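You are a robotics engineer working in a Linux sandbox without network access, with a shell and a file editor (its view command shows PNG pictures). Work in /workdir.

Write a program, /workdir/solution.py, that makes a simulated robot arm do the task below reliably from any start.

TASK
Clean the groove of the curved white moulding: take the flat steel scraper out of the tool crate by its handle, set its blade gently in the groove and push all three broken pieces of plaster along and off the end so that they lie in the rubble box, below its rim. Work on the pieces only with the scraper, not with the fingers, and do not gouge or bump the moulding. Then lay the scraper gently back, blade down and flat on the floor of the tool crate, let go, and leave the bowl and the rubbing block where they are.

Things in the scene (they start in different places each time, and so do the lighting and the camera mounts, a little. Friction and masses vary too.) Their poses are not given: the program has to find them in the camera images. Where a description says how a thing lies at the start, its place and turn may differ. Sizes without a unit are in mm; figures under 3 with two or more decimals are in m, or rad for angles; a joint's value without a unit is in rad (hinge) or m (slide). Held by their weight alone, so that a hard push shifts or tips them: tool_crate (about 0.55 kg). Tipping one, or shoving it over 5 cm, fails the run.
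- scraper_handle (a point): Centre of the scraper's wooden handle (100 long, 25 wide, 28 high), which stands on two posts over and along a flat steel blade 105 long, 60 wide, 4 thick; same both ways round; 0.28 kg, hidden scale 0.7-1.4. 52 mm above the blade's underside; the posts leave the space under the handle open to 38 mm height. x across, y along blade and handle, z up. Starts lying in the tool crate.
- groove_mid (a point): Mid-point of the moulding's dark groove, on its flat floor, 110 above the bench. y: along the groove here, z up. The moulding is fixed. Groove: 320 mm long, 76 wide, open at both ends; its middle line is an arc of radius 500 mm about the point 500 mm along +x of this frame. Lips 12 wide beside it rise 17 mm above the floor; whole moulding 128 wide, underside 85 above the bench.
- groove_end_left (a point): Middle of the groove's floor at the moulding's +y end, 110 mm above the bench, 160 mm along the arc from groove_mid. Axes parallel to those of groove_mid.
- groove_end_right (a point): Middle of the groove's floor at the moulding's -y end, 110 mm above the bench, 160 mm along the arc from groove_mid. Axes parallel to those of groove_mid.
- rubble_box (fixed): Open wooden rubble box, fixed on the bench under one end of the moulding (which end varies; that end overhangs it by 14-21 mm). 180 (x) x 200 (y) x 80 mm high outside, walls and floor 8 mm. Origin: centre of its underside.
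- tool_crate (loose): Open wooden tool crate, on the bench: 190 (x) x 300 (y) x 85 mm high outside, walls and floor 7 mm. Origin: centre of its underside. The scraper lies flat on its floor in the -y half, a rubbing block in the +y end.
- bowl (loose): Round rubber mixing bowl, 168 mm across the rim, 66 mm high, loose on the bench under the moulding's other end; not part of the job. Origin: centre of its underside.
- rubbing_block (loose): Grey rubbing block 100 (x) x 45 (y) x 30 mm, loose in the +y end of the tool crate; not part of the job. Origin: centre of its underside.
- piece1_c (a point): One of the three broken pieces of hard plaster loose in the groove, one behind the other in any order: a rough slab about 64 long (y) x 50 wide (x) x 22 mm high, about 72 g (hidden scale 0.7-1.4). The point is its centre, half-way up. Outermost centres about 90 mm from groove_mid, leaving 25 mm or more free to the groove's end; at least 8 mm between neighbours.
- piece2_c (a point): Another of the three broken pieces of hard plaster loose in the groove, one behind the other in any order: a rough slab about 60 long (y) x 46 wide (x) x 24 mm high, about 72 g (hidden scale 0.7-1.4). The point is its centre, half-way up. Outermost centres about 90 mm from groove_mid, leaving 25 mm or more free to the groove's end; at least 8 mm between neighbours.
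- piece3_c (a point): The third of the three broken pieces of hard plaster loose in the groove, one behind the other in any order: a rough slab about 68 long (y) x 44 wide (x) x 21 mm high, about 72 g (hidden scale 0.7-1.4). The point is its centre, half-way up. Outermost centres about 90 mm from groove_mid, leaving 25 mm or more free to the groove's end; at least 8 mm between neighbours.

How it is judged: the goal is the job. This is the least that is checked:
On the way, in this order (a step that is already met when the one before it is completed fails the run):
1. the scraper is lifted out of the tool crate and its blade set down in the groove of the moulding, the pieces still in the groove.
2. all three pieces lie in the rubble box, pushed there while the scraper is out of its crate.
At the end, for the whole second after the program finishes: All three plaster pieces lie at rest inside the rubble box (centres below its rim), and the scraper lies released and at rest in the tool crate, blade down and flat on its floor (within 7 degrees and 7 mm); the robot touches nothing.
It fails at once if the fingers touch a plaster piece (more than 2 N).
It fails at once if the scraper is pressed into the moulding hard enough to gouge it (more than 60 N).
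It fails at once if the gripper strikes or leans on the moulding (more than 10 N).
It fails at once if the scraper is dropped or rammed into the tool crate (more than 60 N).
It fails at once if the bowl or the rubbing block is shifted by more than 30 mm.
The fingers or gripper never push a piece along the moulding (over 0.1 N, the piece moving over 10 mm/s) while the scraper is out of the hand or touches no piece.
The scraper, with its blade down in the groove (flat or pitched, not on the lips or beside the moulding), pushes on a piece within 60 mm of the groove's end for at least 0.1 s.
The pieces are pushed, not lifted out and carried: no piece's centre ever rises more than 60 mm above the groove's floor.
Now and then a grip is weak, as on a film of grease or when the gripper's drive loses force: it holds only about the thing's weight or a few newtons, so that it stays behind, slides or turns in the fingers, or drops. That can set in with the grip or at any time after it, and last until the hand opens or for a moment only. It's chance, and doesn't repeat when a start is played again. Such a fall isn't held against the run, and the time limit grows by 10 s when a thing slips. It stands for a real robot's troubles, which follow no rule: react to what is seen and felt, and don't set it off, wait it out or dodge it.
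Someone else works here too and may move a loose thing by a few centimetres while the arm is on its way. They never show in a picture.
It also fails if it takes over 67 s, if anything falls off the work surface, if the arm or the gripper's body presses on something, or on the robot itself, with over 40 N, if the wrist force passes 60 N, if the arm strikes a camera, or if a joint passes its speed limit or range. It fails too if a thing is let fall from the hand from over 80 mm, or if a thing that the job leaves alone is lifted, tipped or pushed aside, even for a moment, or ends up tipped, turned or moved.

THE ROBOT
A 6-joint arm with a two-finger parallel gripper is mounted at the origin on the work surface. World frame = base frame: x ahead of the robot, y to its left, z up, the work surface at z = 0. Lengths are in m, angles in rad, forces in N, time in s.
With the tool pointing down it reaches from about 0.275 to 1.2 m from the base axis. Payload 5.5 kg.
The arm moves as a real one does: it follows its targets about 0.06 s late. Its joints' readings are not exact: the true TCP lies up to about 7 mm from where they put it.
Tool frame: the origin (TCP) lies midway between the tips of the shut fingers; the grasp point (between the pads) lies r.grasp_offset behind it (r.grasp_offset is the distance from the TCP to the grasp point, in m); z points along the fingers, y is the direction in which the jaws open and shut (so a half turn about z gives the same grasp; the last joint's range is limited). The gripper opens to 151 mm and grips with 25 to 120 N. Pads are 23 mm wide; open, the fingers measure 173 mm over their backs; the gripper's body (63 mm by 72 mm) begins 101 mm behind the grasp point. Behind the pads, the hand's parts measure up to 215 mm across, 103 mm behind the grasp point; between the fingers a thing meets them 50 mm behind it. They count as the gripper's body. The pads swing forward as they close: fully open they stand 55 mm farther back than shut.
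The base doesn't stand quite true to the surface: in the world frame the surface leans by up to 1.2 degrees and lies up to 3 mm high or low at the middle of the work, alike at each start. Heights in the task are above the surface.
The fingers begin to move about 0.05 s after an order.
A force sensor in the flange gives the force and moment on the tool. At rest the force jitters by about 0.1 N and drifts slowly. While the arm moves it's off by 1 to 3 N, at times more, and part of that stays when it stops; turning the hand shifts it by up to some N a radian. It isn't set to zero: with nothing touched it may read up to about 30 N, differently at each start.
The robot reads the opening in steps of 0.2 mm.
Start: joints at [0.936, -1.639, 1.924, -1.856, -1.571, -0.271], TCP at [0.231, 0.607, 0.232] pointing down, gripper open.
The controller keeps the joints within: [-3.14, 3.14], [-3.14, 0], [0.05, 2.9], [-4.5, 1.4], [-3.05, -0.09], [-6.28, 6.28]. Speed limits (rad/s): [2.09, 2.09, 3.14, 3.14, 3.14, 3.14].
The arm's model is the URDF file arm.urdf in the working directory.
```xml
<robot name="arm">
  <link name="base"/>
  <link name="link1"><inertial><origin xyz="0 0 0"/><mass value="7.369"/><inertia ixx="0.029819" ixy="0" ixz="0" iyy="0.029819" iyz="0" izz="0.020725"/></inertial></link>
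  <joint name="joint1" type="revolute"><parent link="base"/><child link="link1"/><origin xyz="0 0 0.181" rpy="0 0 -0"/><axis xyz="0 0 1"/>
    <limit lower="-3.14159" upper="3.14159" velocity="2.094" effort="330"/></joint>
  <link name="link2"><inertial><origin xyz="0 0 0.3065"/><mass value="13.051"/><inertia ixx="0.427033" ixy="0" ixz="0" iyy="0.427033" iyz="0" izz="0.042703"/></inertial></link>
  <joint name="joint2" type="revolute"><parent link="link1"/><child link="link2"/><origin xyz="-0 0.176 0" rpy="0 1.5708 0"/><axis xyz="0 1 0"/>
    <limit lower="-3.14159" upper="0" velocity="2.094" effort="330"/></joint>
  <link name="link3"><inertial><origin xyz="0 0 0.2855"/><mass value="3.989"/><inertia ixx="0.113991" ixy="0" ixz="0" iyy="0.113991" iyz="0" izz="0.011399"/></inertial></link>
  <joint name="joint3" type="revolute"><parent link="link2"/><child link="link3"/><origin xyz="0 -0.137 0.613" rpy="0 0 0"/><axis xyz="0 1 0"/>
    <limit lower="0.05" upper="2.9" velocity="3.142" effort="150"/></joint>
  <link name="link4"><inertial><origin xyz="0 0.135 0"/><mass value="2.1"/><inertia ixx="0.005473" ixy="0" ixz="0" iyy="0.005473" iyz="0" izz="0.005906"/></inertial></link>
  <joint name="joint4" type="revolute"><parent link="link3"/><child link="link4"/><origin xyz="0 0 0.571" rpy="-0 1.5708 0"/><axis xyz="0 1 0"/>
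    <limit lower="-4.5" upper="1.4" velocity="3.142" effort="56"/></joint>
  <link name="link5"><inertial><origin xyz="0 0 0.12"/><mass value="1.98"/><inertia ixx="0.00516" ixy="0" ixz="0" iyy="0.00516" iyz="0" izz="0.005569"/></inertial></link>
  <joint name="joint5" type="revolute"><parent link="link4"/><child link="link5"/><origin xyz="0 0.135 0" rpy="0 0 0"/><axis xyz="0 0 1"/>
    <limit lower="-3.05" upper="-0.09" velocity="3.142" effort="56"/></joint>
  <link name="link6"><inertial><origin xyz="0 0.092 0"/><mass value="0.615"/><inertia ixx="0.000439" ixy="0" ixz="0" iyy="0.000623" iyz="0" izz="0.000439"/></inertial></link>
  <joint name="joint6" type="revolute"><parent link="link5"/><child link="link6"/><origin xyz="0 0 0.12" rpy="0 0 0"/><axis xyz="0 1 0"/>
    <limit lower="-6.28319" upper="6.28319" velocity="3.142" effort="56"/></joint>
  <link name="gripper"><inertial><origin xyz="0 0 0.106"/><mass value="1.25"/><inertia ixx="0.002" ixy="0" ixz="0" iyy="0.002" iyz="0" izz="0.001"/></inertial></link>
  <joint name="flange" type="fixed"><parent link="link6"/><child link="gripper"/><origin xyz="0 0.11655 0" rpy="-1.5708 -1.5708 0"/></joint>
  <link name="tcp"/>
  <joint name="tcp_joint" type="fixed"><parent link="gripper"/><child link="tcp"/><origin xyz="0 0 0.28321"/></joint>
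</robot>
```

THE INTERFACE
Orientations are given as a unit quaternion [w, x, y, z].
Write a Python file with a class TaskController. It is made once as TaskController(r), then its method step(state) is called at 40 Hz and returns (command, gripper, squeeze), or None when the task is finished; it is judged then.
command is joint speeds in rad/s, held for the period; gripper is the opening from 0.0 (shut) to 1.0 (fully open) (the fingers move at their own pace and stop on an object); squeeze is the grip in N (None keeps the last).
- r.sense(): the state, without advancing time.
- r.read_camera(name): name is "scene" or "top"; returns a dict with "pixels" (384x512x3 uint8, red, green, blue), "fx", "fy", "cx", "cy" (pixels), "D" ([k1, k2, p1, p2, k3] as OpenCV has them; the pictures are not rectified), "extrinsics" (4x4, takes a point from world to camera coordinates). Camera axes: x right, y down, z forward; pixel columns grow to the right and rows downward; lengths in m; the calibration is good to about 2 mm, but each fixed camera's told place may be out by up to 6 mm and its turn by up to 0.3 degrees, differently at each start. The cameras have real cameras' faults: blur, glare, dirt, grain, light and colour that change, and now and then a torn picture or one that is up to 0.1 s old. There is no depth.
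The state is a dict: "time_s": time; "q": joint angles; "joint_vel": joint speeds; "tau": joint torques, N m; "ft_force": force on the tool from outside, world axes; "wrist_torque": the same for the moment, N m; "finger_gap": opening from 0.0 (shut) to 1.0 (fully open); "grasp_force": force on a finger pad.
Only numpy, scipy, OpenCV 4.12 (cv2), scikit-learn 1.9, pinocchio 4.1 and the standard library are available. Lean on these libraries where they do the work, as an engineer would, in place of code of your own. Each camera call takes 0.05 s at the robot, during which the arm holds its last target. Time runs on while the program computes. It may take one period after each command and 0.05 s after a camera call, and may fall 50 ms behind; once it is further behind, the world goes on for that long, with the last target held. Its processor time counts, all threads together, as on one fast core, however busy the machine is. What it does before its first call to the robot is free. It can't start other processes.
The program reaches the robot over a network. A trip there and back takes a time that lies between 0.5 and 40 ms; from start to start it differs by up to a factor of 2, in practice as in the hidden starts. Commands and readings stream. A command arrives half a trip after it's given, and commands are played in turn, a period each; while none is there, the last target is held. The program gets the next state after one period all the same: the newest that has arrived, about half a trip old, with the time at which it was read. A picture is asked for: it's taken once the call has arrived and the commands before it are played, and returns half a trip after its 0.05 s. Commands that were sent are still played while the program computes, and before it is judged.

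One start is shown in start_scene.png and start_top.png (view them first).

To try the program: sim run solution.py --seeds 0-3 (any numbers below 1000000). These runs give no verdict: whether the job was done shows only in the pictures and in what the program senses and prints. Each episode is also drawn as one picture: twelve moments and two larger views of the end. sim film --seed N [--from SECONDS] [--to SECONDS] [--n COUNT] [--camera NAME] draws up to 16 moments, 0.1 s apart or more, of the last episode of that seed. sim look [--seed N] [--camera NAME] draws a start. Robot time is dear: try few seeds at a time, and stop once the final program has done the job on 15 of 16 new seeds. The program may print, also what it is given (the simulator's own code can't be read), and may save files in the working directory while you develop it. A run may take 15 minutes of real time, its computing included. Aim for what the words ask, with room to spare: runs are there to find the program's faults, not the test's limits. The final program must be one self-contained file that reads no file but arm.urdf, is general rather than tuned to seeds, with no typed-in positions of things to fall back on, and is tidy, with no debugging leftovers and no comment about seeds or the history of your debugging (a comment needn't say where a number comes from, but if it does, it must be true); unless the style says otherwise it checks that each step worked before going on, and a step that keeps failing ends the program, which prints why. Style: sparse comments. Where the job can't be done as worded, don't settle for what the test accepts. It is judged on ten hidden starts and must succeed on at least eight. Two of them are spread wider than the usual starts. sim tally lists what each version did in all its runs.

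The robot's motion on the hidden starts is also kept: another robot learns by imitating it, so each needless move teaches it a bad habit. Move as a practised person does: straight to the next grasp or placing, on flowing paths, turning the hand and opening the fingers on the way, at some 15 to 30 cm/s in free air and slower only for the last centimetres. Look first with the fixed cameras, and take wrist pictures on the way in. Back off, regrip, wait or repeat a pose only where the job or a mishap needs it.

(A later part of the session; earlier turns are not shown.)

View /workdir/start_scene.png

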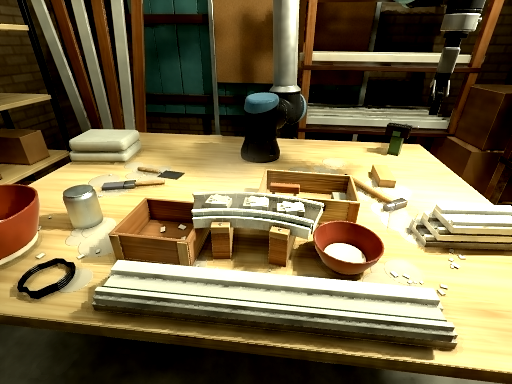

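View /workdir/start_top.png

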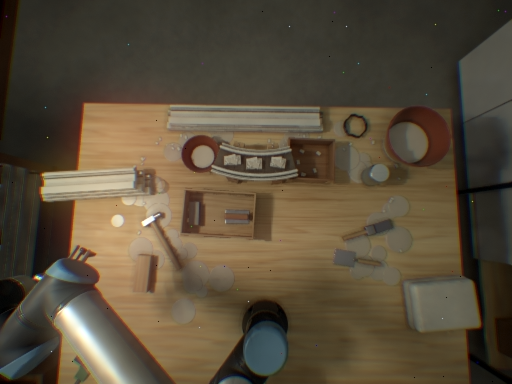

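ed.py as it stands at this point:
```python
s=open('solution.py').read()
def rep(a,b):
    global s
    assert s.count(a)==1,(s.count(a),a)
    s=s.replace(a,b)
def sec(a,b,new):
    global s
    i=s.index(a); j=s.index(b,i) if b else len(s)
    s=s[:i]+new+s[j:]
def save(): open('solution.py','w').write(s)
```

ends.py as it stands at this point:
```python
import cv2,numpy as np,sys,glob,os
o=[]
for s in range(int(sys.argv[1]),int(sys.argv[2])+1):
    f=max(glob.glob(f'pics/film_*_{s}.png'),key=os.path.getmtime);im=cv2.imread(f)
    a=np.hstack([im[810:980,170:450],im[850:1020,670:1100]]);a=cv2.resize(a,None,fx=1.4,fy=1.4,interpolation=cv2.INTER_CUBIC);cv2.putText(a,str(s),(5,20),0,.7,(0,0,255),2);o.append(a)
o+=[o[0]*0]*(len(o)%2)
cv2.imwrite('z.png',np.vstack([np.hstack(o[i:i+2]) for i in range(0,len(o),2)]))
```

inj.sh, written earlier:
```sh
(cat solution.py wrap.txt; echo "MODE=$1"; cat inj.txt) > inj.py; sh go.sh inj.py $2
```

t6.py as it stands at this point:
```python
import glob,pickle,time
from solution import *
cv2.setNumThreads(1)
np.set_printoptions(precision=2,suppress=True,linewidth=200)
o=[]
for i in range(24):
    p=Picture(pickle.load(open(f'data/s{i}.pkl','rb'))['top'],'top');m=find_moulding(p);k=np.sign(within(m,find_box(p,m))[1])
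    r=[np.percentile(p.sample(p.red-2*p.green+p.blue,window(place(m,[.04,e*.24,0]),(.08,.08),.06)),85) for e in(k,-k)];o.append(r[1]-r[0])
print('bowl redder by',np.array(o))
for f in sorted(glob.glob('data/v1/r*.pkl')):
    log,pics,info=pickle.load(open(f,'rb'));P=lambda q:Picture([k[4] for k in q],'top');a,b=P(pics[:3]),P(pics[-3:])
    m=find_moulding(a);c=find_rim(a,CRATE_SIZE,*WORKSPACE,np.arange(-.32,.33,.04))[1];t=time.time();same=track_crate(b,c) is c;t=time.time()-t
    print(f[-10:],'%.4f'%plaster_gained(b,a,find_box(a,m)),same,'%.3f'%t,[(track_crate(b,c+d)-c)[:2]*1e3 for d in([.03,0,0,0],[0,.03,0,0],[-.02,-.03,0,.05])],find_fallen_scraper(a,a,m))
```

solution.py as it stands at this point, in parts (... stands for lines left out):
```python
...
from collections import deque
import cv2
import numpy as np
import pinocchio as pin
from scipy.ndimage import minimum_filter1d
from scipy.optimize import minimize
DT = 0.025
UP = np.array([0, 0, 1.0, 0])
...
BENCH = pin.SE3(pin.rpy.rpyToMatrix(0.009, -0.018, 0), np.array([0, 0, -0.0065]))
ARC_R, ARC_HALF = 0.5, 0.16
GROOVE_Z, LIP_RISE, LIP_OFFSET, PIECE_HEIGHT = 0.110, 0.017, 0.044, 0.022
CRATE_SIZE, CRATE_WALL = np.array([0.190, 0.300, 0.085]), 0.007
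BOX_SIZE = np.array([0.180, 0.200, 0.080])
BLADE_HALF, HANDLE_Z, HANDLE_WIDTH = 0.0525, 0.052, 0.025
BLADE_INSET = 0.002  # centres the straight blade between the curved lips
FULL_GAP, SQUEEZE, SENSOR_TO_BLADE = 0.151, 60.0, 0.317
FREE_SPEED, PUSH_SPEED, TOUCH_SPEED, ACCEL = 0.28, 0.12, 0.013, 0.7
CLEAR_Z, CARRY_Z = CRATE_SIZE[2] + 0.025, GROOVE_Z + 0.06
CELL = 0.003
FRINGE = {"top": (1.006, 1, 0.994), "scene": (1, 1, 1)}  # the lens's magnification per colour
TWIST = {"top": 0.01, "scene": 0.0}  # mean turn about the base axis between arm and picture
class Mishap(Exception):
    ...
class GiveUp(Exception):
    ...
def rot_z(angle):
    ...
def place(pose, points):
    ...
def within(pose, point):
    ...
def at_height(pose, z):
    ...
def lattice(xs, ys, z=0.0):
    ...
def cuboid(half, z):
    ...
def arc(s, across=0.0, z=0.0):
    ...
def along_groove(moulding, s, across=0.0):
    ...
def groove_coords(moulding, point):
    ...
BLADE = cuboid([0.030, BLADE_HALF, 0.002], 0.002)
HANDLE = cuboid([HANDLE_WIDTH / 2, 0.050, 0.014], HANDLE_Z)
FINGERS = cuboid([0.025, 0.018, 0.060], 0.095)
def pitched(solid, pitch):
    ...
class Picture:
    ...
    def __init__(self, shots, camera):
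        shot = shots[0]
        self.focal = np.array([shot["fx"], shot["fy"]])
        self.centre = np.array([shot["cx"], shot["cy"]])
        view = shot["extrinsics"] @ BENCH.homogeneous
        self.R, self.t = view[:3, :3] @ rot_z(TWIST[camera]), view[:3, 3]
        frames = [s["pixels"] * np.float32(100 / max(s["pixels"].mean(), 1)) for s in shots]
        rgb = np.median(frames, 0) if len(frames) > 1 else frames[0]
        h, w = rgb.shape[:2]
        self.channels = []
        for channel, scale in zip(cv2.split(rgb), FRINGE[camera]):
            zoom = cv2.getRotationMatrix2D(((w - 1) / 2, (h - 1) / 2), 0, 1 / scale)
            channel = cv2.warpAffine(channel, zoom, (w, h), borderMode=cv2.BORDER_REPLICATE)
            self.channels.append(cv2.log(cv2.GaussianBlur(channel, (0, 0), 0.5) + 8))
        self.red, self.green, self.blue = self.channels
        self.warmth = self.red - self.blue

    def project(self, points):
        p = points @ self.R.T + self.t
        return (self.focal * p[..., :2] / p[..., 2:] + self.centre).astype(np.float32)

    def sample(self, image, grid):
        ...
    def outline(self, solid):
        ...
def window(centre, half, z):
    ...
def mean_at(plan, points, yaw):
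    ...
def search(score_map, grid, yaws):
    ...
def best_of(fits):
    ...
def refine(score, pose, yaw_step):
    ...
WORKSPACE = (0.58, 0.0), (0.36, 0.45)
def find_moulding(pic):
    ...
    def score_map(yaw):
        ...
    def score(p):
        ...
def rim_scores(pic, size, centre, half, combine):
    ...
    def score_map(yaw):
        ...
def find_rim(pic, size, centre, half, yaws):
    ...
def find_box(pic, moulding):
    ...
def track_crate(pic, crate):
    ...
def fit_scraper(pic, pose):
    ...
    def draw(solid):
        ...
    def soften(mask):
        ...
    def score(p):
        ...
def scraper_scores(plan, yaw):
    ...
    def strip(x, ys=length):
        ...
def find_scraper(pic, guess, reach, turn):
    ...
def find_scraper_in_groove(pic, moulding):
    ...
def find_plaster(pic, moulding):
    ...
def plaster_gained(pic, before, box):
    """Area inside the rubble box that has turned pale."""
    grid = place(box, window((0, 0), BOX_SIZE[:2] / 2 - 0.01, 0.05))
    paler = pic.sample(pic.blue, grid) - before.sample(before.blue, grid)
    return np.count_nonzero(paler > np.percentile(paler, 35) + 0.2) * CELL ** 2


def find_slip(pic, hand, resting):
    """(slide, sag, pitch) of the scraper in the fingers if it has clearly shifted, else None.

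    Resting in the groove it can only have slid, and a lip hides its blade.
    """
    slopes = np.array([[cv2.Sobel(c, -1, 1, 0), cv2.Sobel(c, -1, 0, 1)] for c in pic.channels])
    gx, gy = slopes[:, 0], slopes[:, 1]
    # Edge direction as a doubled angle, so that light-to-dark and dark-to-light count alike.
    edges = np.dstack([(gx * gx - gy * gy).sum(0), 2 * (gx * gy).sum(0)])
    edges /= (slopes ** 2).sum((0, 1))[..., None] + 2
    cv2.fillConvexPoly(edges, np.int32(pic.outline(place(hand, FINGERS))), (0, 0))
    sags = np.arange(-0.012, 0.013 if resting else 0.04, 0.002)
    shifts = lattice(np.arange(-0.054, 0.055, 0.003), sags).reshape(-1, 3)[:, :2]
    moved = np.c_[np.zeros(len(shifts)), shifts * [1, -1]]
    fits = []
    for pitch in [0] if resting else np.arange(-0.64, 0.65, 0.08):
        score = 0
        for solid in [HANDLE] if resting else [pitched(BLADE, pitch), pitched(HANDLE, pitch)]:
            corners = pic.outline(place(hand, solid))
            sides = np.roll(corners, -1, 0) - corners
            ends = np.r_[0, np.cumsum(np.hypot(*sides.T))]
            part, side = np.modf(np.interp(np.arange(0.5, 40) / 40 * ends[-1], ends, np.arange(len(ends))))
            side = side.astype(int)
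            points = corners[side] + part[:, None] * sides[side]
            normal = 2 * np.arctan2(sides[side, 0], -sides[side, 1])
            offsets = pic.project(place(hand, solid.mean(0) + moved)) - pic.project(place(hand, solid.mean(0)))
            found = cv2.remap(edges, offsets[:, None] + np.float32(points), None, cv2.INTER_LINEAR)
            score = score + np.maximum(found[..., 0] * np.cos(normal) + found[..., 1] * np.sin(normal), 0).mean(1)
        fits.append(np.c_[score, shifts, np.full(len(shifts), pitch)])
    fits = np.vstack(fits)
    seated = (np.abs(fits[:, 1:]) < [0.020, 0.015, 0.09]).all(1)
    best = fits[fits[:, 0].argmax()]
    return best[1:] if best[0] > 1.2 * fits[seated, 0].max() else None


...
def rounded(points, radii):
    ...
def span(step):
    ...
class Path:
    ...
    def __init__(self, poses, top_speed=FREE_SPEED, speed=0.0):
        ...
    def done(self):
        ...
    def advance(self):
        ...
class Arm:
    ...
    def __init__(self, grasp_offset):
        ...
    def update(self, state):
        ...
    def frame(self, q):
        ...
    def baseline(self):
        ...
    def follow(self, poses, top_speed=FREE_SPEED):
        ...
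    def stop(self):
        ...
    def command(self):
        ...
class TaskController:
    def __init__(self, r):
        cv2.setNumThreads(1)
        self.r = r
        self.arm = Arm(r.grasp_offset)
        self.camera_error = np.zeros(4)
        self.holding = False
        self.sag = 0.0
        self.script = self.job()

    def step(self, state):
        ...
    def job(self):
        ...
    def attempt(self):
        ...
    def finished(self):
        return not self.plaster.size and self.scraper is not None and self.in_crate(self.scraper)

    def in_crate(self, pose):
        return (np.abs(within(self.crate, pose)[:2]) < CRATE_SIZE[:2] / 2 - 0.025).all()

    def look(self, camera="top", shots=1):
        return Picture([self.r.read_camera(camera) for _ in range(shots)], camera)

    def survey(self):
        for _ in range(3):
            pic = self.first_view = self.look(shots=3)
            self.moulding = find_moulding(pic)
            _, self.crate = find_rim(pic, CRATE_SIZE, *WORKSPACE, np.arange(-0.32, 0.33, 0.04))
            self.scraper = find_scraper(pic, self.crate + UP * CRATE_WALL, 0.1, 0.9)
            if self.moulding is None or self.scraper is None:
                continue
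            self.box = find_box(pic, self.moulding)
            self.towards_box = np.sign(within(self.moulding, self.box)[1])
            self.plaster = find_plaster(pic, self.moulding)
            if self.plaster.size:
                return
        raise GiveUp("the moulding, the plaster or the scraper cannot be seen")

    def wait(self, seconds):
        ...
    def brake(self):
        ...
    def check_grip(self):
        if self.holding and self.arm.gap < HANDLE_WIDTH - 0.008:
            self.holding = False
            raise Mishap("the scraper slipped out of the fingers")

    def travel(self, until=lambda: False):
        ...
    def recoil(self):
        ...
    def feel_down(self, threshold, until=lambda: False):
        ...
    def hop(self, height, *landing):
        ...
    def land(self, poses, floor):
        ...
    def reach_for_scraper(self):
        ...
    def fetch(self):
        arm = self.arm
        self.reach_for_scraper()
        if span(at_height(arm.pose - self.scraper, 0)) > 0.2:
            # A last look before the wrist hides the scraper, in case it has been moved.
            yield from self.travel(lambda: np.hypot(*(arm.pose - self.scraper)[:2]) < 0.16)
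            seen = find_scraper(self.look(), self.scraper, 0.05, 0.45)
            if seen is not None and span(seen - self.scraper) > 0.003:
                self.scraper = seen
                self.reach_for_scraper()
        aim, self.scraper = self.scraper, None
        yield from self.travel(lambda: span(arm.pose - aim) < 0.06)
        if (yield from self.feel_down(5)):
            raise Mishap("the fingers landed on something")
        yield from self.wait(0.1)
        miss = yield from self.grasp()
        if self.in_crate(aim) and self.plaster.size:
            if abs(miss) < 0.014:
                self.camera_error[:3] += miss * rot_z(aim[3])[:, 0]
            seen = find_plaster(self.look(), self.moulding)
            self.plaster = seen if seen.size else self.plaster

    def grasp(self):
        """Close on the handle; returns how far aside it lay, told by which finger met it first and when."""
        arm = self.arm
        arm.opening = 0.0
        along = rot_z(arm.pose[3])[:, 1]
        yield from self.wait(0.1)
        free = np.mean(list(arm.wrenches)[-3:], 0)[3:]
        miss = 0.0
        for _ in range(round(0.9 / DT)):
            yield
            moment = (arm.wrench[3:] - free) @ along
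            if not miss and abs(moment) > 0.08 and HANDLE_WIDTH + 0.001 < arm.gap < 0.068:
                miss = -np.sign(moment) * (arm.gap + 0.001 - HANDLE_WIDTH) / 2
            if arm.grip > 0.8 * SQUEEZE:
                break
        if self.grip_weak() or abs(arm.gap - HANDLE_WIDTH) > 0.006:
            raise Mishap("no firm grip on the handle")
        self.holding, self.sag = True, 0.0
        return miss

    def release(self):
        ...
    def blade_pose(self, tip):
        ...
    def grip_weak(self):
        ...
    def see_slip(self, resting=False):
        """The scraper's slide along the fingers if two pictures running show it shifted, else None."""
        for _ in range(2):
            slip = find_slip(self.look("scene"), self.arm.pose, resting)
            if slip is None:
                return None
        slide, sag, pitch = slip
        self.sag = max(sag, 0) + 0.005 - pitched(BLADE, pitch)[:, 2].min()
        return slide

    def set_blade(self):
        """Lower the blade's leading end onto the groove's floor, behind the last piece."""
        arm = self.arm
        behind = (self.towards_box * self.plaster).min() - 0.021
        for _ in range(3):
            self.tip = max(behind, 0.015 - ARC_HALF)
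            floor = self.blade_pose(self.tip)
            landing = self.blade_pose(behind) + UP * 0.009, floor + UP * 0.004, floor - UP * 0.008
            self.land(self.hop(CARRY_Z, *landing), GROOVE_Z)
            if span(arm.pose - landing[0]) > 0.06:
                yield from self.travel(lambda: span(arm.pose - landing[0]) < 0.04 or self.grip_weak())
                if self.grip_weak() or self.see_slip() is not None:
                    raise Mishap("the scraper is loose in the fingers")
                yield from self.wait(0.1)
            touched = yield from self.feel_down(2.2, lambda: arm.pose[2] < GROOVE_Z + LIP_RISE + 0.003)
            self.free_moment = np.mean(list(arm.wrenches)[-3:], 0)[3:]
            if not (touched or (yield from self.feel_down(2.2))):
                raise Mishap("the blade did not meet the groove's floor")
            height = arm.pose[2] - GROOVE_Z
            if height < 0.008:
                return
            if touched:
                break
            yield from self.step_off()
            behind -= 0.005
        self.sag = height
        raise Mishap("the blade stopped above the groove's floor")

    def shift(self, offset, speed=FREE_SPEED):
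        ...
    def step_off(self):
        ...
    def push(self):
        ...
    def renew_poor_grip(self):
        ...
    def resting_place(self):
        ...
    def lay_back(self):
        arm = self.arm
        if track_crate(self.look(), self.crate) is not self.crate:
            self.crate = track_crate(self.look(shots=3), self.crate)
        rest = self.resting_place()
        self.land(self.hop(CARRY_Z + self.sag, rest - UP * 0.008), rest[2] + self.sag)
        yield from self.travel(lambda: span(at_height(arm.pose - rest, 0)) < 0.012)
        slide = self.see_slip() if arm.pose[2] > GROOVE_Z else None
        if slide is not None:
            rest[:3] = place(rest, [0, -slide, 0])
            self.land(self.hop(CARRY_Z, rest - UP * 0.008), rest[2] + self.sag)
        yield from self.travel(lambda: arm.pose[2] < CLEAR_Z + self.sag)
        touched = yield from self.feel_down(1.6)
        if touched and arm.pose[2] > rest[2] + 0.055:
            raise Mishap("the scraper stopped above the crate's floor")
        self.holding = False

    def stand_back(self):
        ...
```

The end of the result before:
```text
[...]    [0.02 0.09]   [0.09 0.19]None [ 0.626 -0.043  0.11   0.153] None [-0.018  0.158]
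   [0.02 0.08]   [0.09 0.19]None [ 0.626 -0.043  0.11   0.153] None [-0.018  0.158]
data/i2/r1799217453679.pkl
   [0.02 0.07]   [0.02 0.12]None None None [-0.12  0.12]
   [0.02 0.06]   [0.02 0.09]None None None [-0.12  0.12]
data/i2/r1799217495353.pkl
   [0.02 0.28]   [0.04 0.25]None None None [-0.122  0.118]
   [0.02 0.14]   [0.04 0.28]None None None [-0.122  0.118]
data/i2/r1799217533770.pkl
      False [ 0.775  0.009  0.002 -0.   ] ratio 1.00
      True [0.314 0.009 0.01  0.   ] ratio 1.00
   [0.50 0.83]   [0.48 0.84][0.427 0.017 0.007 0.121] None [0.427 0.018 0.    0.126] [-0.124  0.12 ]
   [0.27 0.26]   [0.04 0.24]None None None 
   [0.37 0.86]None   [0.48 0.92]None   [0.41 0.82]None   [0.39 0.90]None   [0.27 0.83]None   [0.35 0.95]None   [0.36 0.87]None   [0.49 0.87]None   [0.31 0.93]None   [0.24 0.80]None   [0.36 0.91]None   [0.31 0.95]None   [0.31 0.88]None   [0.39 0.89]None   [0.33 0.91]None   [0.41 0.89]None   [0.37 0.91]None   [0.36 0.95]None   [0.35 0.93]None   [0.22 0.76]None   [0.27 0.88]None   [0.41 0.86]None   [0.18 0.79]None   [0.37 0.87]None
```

```bash
cd /workdir; python3 - <<'E'
from ed import *
sec("def find_slip(","# Motion",'''def edge_field(pic):
    """Edge directions as doubled angles, so that light-to-dark and dark-to-light count alike."""
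    gx, gy = (np.array([cv2.Sobel(c, -1, *axis) for c in pic.channels]) for axis in ((1, 0), (0, 1)))
    xx, yy, xy = (gx * gx).sum(0), (gy * gy).sum(0), (gx * gy).sum(0)
    return np.dstack([xx - yy, 2 * xy]) / (xx + yy + 2)[..., None]


def around(corners, count=32):
    """Evenly spaced points on a polygon, with their outward normals."""
    sides = np.roll(corners, -1, 0) - corners
    lengths = np.hypot(*sides.T)
    ends = np.r_[0, np.cumsum(lengths)]
    part, side = np.modf(np.interp(np.arange(0.5, count) / count * ends[-1], ends, np.arange(len(ends))))
    side = side.astype(int)
    normals = sides[side, ::-1] * [1, -1] / lengths[side, None]
    return np.float32(corners[side] + part[:, None] * sides[side]), np.float32(normals)


def find_slip(pic, backdrop, hand, resting):
    """(slide, sag, pitch) of the scraper in the fingers if it has clearly shifted, else None.

    Its outline is sought among the edges that the backdrop lacks. Resting in the groove it can
    only have slid.
    """
    edges = np.dstack([edge_field(pic), backdrop])
    cv2.fillConvexPoly(edges, np.int32(pic.outline(place(hand, FINGERS))), (0, 0, 0, 0))
    sags = np.arange(-0.012, 0.013 if resting else 0.036, 0.002)
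    shifts = lattice(np.arange(-0.051, 0.052, 0.003), sags).reshape(-1, 3)[:, :2]
    middle = np.array([0, 0, HANDLE_Z / 2])
    moved = middle + np.c_[np.zeros(len(shifts)), shifts * [1, -1]]
    offsets = pic.project(place(hand, moved)) - pic.project(place(hand, middle))
    fits = []
    for pitch in [0] if resting else np.arange(-0.6, 0.61, 0.1):
        outlines = (around(pic.outline(place(hand, pitched(solid, pitch))), count)
                    for solid, count in ((BLADE, 32), (HANDLE, 32), (POSTS[0], 12), (POSTS[1], 12)))
        points, normals = map(np.vstack, zip(*outlines))
        cos, sin = normals[:, 0] ** 2 - normals[:, 1] ** 2, 2 * normals.prod(1)
        found = cv2.remap(edges, offsets[:, None] + points, None, cv2.INTER_LINEAR)
        now, then = (np.maximum(found[..., i] * cos + found[..., i + 1] * sin, 0) for i in (0, 2))
        fits.append(np.c_[np.maximum(now - 0.8 * then, 0).mean(1), shifts, np.full(len(shifts), pitch)])
    fits = np.vstack(fits)
    seated = (np.abs(fits[:, 1:]) < [0.017, 0.013, 0.11]).all(1)
    best = fits[fits[:, 0].argmax()]
    return best[1:] if best[0] > 1.2 * fits[seated, 0].max() else None


''')
rep("def around(corners, count=32)","def around(corners, count)")
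rep("FINGERS = ","POSTS = [cuboid([0.004, 0.005, 0.015], 0.023) + [0, y, 0] for y in (-0.036, 0.036)]\nFINGERS = ")
rep('find_slip(self.look("scene"), self.arm.pose','find_slip(self.look("scene"), self.backdrop, self.arm.pose')
rep('''    def survey(self):
''','''    def survey(self):
        self.backdrop = edge_field(self.look("scene"))
''')
save()
E
cat > t9.py <<'E'
import glob,pickle,time
src=open('solution.py').read().replace("    return best[1:] if best[0]","    return fits\n    return best[1:] if best[0]")
exec(src);np.set_printoptions(precision=2,suppress=True,linewidth=200);cv2.setNumThreads(1)
S=[pickle.load(open(f'data/s{i}.pkl','rb'))['scene'][0] for i in range(24)]
C=[]
for f in sorted(glob.glob('data/[iv][12]/r*.pkl')):
    C+=[(f[-10:],q[4],q[2]) for q in pickle.load(open(f,'rb'))[1] if q[3]=='scene']
for f in sorted(glob.glob('data/p1/r*.pkl')):
    C+=[(f[-10:],q[4],np.r_[BENCH.actInv(q[2][:3]),q[2][3]]) for q in pickle.load(open(f,'rb'))[1][11:12]]
for n,c,h in sorted(C,key=lambda c:(c[2][2]<.12,c[2][0]<.5)):
    bg=min(S,key=lambda s:np.abs(s['extrinsics']-c['extrinsics']).sum());bg=edge_field(Picture([bg],'scene'));t=time.time()
    F=find_slip(Picture([c],'scene'),bg,h,h[2]<.12);t=time.time()-t;b=F[F[:,0].argmax()]
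    r=[b[0]/F[(np.abs(F[:,1:]-d)<[.017,.013,.11]).all(1),0].max() for d in([0,0,0],[.03,0,0],[-.03,0,0],[0,.022,0])]
    print(n,h[[0,2]],b*[1,1e3,1e3,1],np.array(r),'%.3f'%t)
E
python3 t9.py
```

```text
033682.pkl [0.71 0.15] [ 0.37  3.    2.   -0.  ] [1.   1.74 1.88 1.75] 0.034
050231.pkl [0.69 0.16] [ 0.39  3.    2.   -0.  ] [1.   1.25 1.59 1.66] 0.032
073996.pkl [0.69 0.16] [ 0.27  0.   -6.   -0.  ] [1.   1.55 2.03 1.6 ] 0.031
098747.pkl [0.67 0.15] [ 0.29 -3.   -4.   -0.  ] [1.   1.5  1.89 1.56] 0.033
098747.pkl [0.67 0.15] [ 0.29  3.    0.   -0.  ] [1.   1.55 1.85 1.31] 0.031
098747.pkl [0.68 0.16] [ 0.27 15.   -6.   -0.  ] [1.   1.   2.82 1.43] 0.031
098747.pkl [0.68 0.16] [ 0.31 15.   -2.   -0.  ] [1.   1.   2.48 1.6 ] 0.033
397872.pkl [0.67 0.16] [ 0.27  0.   -4.   -0.  ] [1.   1.61 1.64 1.43] 0.032
416797.pkl [0.66 0.16] [ 0.35  9.    2.   -0.  ] [1.   1.54 1.93 1.39] 0.032
436109.pkl [0.66 0.16] [ 0.37  3.   -6.   -0.  ] [1.   1.42 1.92 1.66] 0.031
533770.pkl [0.68 0.16] [ 0.34  9.    2.   -0.  ] [1.   1.71 2.24 1.77] 0.031
651968.pkl [0.66 0.15] [ 0.37  0.   -2.   -0.  ] [1.   1.9  1.85 1.66] 0.030
652201.pkl [0.66 0.15] [ 0.28  0.   -2.   -0.  ] [1.   1.79 1.48 1.17] 0.032
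652202.pkl [0.65 0.15] [ 0.39  0.   -8.   -0.  ] [1.   1.93 1.9  1.74] 0.031
653158.pkl [0.66 0.16] [ 0.33  6.    2.   -0.  ] [1.   1.48 1.8  1.31] 0.031
665515.pkl [0.68 0.16] [ 0.29  3.    2.   -0.  ] [1.   1.75 2.21 1.6 ] 0.031
665790.pkl [0.68 0.15] [ 0.27 -3.   -6.   -0.  ] [1.   1.62 1.53 1.37] 0.033
696097.pkl [0.66 0.16] [ 0.25 -6.    2.   -0.  ] [1.   1.94 1.31 1.77] 0.034
696500.pkl [0.69 0.16] [ 0.28  0.    0.   -0.  ] [1.   2.   1.92 1.26] 0.030
696750.pkl [0.62 0.16] [ 0.33 -6.   -2.   -0.  ] [1.   2.11 1.5  1.37] 0.031
697196.pkl [0.67 0.16] [ 0.27 -3.   -4.   -0.  ] [1.   1.65 1.22 1.22] 0.031
714268.pkl [0.64 0.16] [ 0.32  3.    2.   -0.  ] [1.   1.68 2.31 1.4 ] 0.031
714489.pkl [0.65 0.16] [ 0.21  6.    2.   -0.  ] [1.   1.46 2.05 1.47] 0.033
725584.pkl [0.7  0.16] [ 0.42  0.    2.   -0.  ] [1.   1.79 1.86 1.84] 0.030
725584.pkl [0.7  0.16] [ 0.4  0.   2.  -0. ] [1.   2.03 2.04 2.18] 0.031
730923.pkl [0.64 0.16] [ 0.39  3.    6.   -0.  ] [1.   1.81 2.12 1.41] 0.031
731872.pkl [0.63 0.15] [ 0.35  0.    0.   -0.  ] [1.   1.91 1.71 1.59] 0.032
737430.pkl [0.69 0.15] [ 0.28 -6.   -4.   -0.  ] [1.   1.69 1.21 1.2 ] 0.031
033682.pkl [0.43 0.15] [ 0.28  0.    0.   -0.  ] [1.   1.55 1.65 1.6 ] 0.031
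050231.pkl [0.41 0.15] [ 0.32  3.   -4.   -0.  ] [1.   1.52 1.63 1.55] 0.030
073996.pkl [0.45 0.15] [ 0.42  3.   -6.   -0.  ] [1.   1.55 1.81 1.55] 0.031
098747.pkl [0.45 0.16] [ 0.48  6.   -6.   -0.  ] [1.   1.57 1.95 1.51] 0.032
098747.pkl [0.44 0.15] [ 0.43  9.   -6.   -0.  ] [1.   1.22 1.82 1.58] 0.031
397872.pkl [0.43 0.15] [ 0.48  0.   -6.   -0.  ] [1.   1.64 1.53 1.71] 0.031
416797.pkl [0.44 0.15] [  0.4 -24.    0.   -0. ] [1.34 2.22 1.   1.85] 0.030
651968.pkl [0.43 0.15] [ 0.35 -3.   -4.   -0.  ] [1.   1.49 1.44 1.59] 0.030
652201.pkl [0.43 0.15] [ 0.37 -3.   -4.   -0.  ] [1.   1.61 1.54 1.51] 0.033
652202.pkl [0.44 0.15] [  0.41   0.   -10.    -0.  ] [1.   1.63 1.86 1.83] 0.031
653158.pkl [0.44 0.15] [ 0.41  6.   -2.   -0.  ] [1.   1.44 2.07 1.76] 0.031
665515.pkl [0.44 0.15] [ 0.34  6.   -2.   -0.  ] [1.   1.56 1.94 1.44] 0.030
665790.pkl [0.44 0.15] [ 0.45 -3.   -6.   -0.  ] [1.   1.76 1.39 1.57] 0.032
696097.pkl [0.43 0.15] [ 0.32 -9.    2.   -0.  ] [1.   2.26 1.56 1.59] 0.031
696500.pkl [0.46 0.15] [ 0.43 -3.   -2.   -0.  ] [1.   1.92 1.54 2.24] 0.031
696750.pkl [0.44 0.15] [ 0.33 -9.   -4.   -0.  ] [1.   2.12 1.2  1.71] 0.031
697196.pkl [0.43 0.15] [ 0.48 -6.   -2.   -0.  ] [1.   1.85 1.49 1.91] 0.030
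714268.pkl [0.44 0.15] [ 0.38  3.    0.   -0.  ] [1.   1.57 1.74 1.49] 0.033
714489.pkl [0.44 0.15] [ 0.35  0.    4.   -0.  ] [1.   1.86 1.5  1.4 ] 0.032
725584.pkl [0.42 0.15] [ 0.33 -9.   -4.   -0.  ] [1.   1.72 1.45 1.49] 0.030
725584.pkl [0.42 0.15] [ 0.24 -3.    0.   -0.  ] [1.   1.54 1.53 1.47] 0.030
730923.pkl [0.44 0.14] [ 0.32 -3.    6.    0.1 ] [1.   2.08 1.76 1.25] 0.031
731872.pkl [0.44 0.15] [ 0.39 -3.    0.   -0.  ] [1.   1.67 1.64 1.57] 0.032
737430.pkl [0.46 0.15] [ 0.32 -9.   -4.   -0.  ] [1.   1.83 1.47 2.07] 0.031
033682.pkl [0.66 0.11] [0.16 3.   2.   0.  ] [1.   1.61 1.44 1.04] 0.009
050231.pkl [0.65 0.11] [0.21 3.   6.   0.  ] [1.   1.46 1.36 1.18] 0.009
098747.pkl [0.64 0.11] [ 0.27 15.    2.    0.  ] [1.   1.   2.12 1.32] 0.009
397872.pkl [0.64 0.11] [0.29 3.   4.   0.  ] [1.   1.58 1.89 1.62] 0.009
416797.pkl [0.66 0.11] [  0.19 -24.     4.     0.  ] [1.17 1.32 1.   1.17] 0.009
533770.pkl [0.64 0.11] [0.23 9.   6.   0.  ] [1.   1.34 1.54 1.06] 0.009
447955.pkl [0.63 0.11] [ 0.28 -3.   -2.    0.  ] [1.   2.01 1.75 1.08] 0.009
448017.pkl [0.65 0.11] [ 0.18 -9.   -6.    0.  ] [1.   1.42 1.04 1.16] 0.010
448441.pkl [0.64 0.11] [0.21 0.   8.   0.  ] [1.   1.62 1.44 1.01] 0.010
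```

```bash
cd /workdir; python3 - <<'E'
from ed import *
rep("best[0] > 1.2 * fits","best[0] > 1.12 * fits")
rep('''        view = shot["extrinsics"]''','''        self.distortion = np.asarray(shot["D"], float)
        view = shot["extrinsics"]''')
rep('''        return (self.focal * p[..., :2] / p[..., 2:] + self.centre).astype(np.float32)
''','''        xy = p[..., :2] / p[..., 2:]
        if self.distortion.any():
            bent, _ = cv2.projectPoints(p.reshape(-1, 3), np.zeros(3), np.zeros(3), np.eye(3), self.distortion)
            xy = bent.reshape(xy.shape)
        return (self.focal * xy + self.centre).astype(np.float32)
''')
rep('''        yield from self.wait(0.1)
        miss = yield''','''        miss = yield''')
rep('''.min() - 0.021
''','''.min() - 0.021
        if abs(arm.pose[2] - GROOVE_Z) < 0.01:
            self.shift([0, 0, 0.035])
            yield from self.travel()
''')
rep("self.feel_down(2.2, lambda","self.feel_down(3.5, lambda")
rep('''        if touched and arm.pose[2] > rest[2] + 0.055:
            raise Mishap("the scraper stopped above the crate's floor")
        self.holding = False
''','''        if touched and arm.pose[2] > rest[2] + 0.005:
            # Make sure of an early contact before letting go.
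            self.shift([0, 0, rest[2] - 0.008 - arm.pose[2]], TOUCH_SPEED)
            yield from self.wait(0.05)
            yield from self.feel_down(4)
        if arm.pose[2] > rest[2] + 0.055:
            raise Mishap("the scraper stopped above the crate's floor")
        self.holding, self.laid_back = False, True
''')
rep("        self.holding = False\n        self.sag = 0.0","        self.holding = self.laid_back = False\n        self.sag = 0.0")
rep("self.holding, self.sag = True, 0.0","self.holding, self.laid_back, self.sag = True, False, 0.0")
rep('''        return not self.plaster.size and self.scraper is not None and self.in_crate(self.scraper)''','''        seen_in_crate = self.scraper is not None and self.in_crate(self.scraper)
        return self.laid_back and seen_in_crate and not self.plaster.size''')
rep("        if span(at_height(arm.pose - self.scraper, 0)) > 0.2:","        if self.in_crate(self.scraper) and span(at_height(arm.pose - self.scraper, 0)) > 0.2:")
save()
E
cat >> inj.txt <<'E'
    def survey(s):
        super().survey()
        if s.mode[0]=='move': print('true',s.scraper.round(3),s.crate.round(3)); s.scraper=s.scraper+s.mode[1]; s.crate=s.crate+np.array(s.mode[1])*[1,1,0,.3]
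    def resting_place(s):
        print('crate',s.crate.round(3)); return super().resting_place()
E
sh inj.sh "('drop','push',1.0,.3)" 3-3; sh inj.sh "('drop','push',1.0,.8)" 4-4; sh inj.sh "('move',[.025,-.03,0,.2])" 5-5; sh inj.sh "('drop','set_blade',.15,.1)" 6-6; python3 ends.py 3 6
```

View /workdir/z.png

```text
seed 3: ran (18.32 s, 0.93 s of it while the program computed)
  peaks : {'wrist_N': 12.63, 'joint_speed': 0.37}
    drop at [ 0.639 -0.135  0.11   0.102]
    Mishap: the grip gave way during the push.
    crate [ 0.427 -0.033  0.     0.04 ]
    Done: the plaster is in the rubble box and the scraper is back in its crate.
    data/r1799218336959.pkl fetch@0.0 z194.8 set_blade@5.0 z7.4 push@8.2 z110.3 renew_poor_grip@11.1 z110.9 lay_back@12.0 z110.4 stand_back@15.2 z7.5 @16.7 z110.0 camerr [2.2 0.6 0.  0. ]
1 run
seed 4: ran (25.47 s, 1.07 s of it while the program computed)
  peaks : {'wrist_N': 12.74, 'joint_speed': 0.35}
    drop at [ 0.629 -0.047  0.11   0.16 ]
    Mishap: the scraper slipped out of the fingers.
    crate [ 0.43   0.027  0.    -0.   ]
    Done: the plaster is in the rubble box and the scraper is back in its crate.
    data/r1799218358014.pkl fetch@0.0 z194.8 set_blade@4.7 z7.4 push@7.9 z110.3 brake@9.9 z109.6 stand_back@10.0 z109.6 fetch@12.1 z170.0 set_blade@15.2 z110.4 push@17.0 z110.5 lay_back@19.1 z111.1 stand_back@22.4 z7.6 @23.9 z110.0 camerr [ 2.3 -0.4  0.   0. ]
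1 run
seed 5: stopped at 13.39 s: the force at the wrist passed 60 N (13.39 s, 0.78 s of it while the program computed)
  peaks : {'wrist_N': 60.71, 'joint_speed': 0.35}
    true [ 0.422 -0.012  0.007 -0.118] [ 0.421  0.057  0.    -0.08 ]
    crate [ 0.43   0.174  0.    -0.12 ]
1 run
seed 6: ran (23.24 s, 1.22 s of it while the program computed)
  peaks : {'wrist_N': 10.74, 'joint_speed': 0.38}
    drop at [ 0.429 -0.143  0.014  0.057]
    Mishap: the scraper is loose in the fingers.
    crate [ 0.424 -0.096  0.     0.04 ]
    crate [ 0.424 -0.096  0.     0.04 ]
    Done: the plaster is in the rubble box and the scraper is back in its crate.
    data/r1799218390368.pkl fetch@0.0 z194.8 set_blade@5.1 z7.4 brake@5.3 z21.4 lay_back@5.4 z22.8 stand_back@5.6 z23.0 fetch@7.1 z110.0 set_blade@9.5 z0.4 push@13.4 z103.2 lay_back@16.3 z103.9 stand_back@20.1 z0.3 @21.6 z110.0 camerr [0. 0. 0. 0.]
1 run
```

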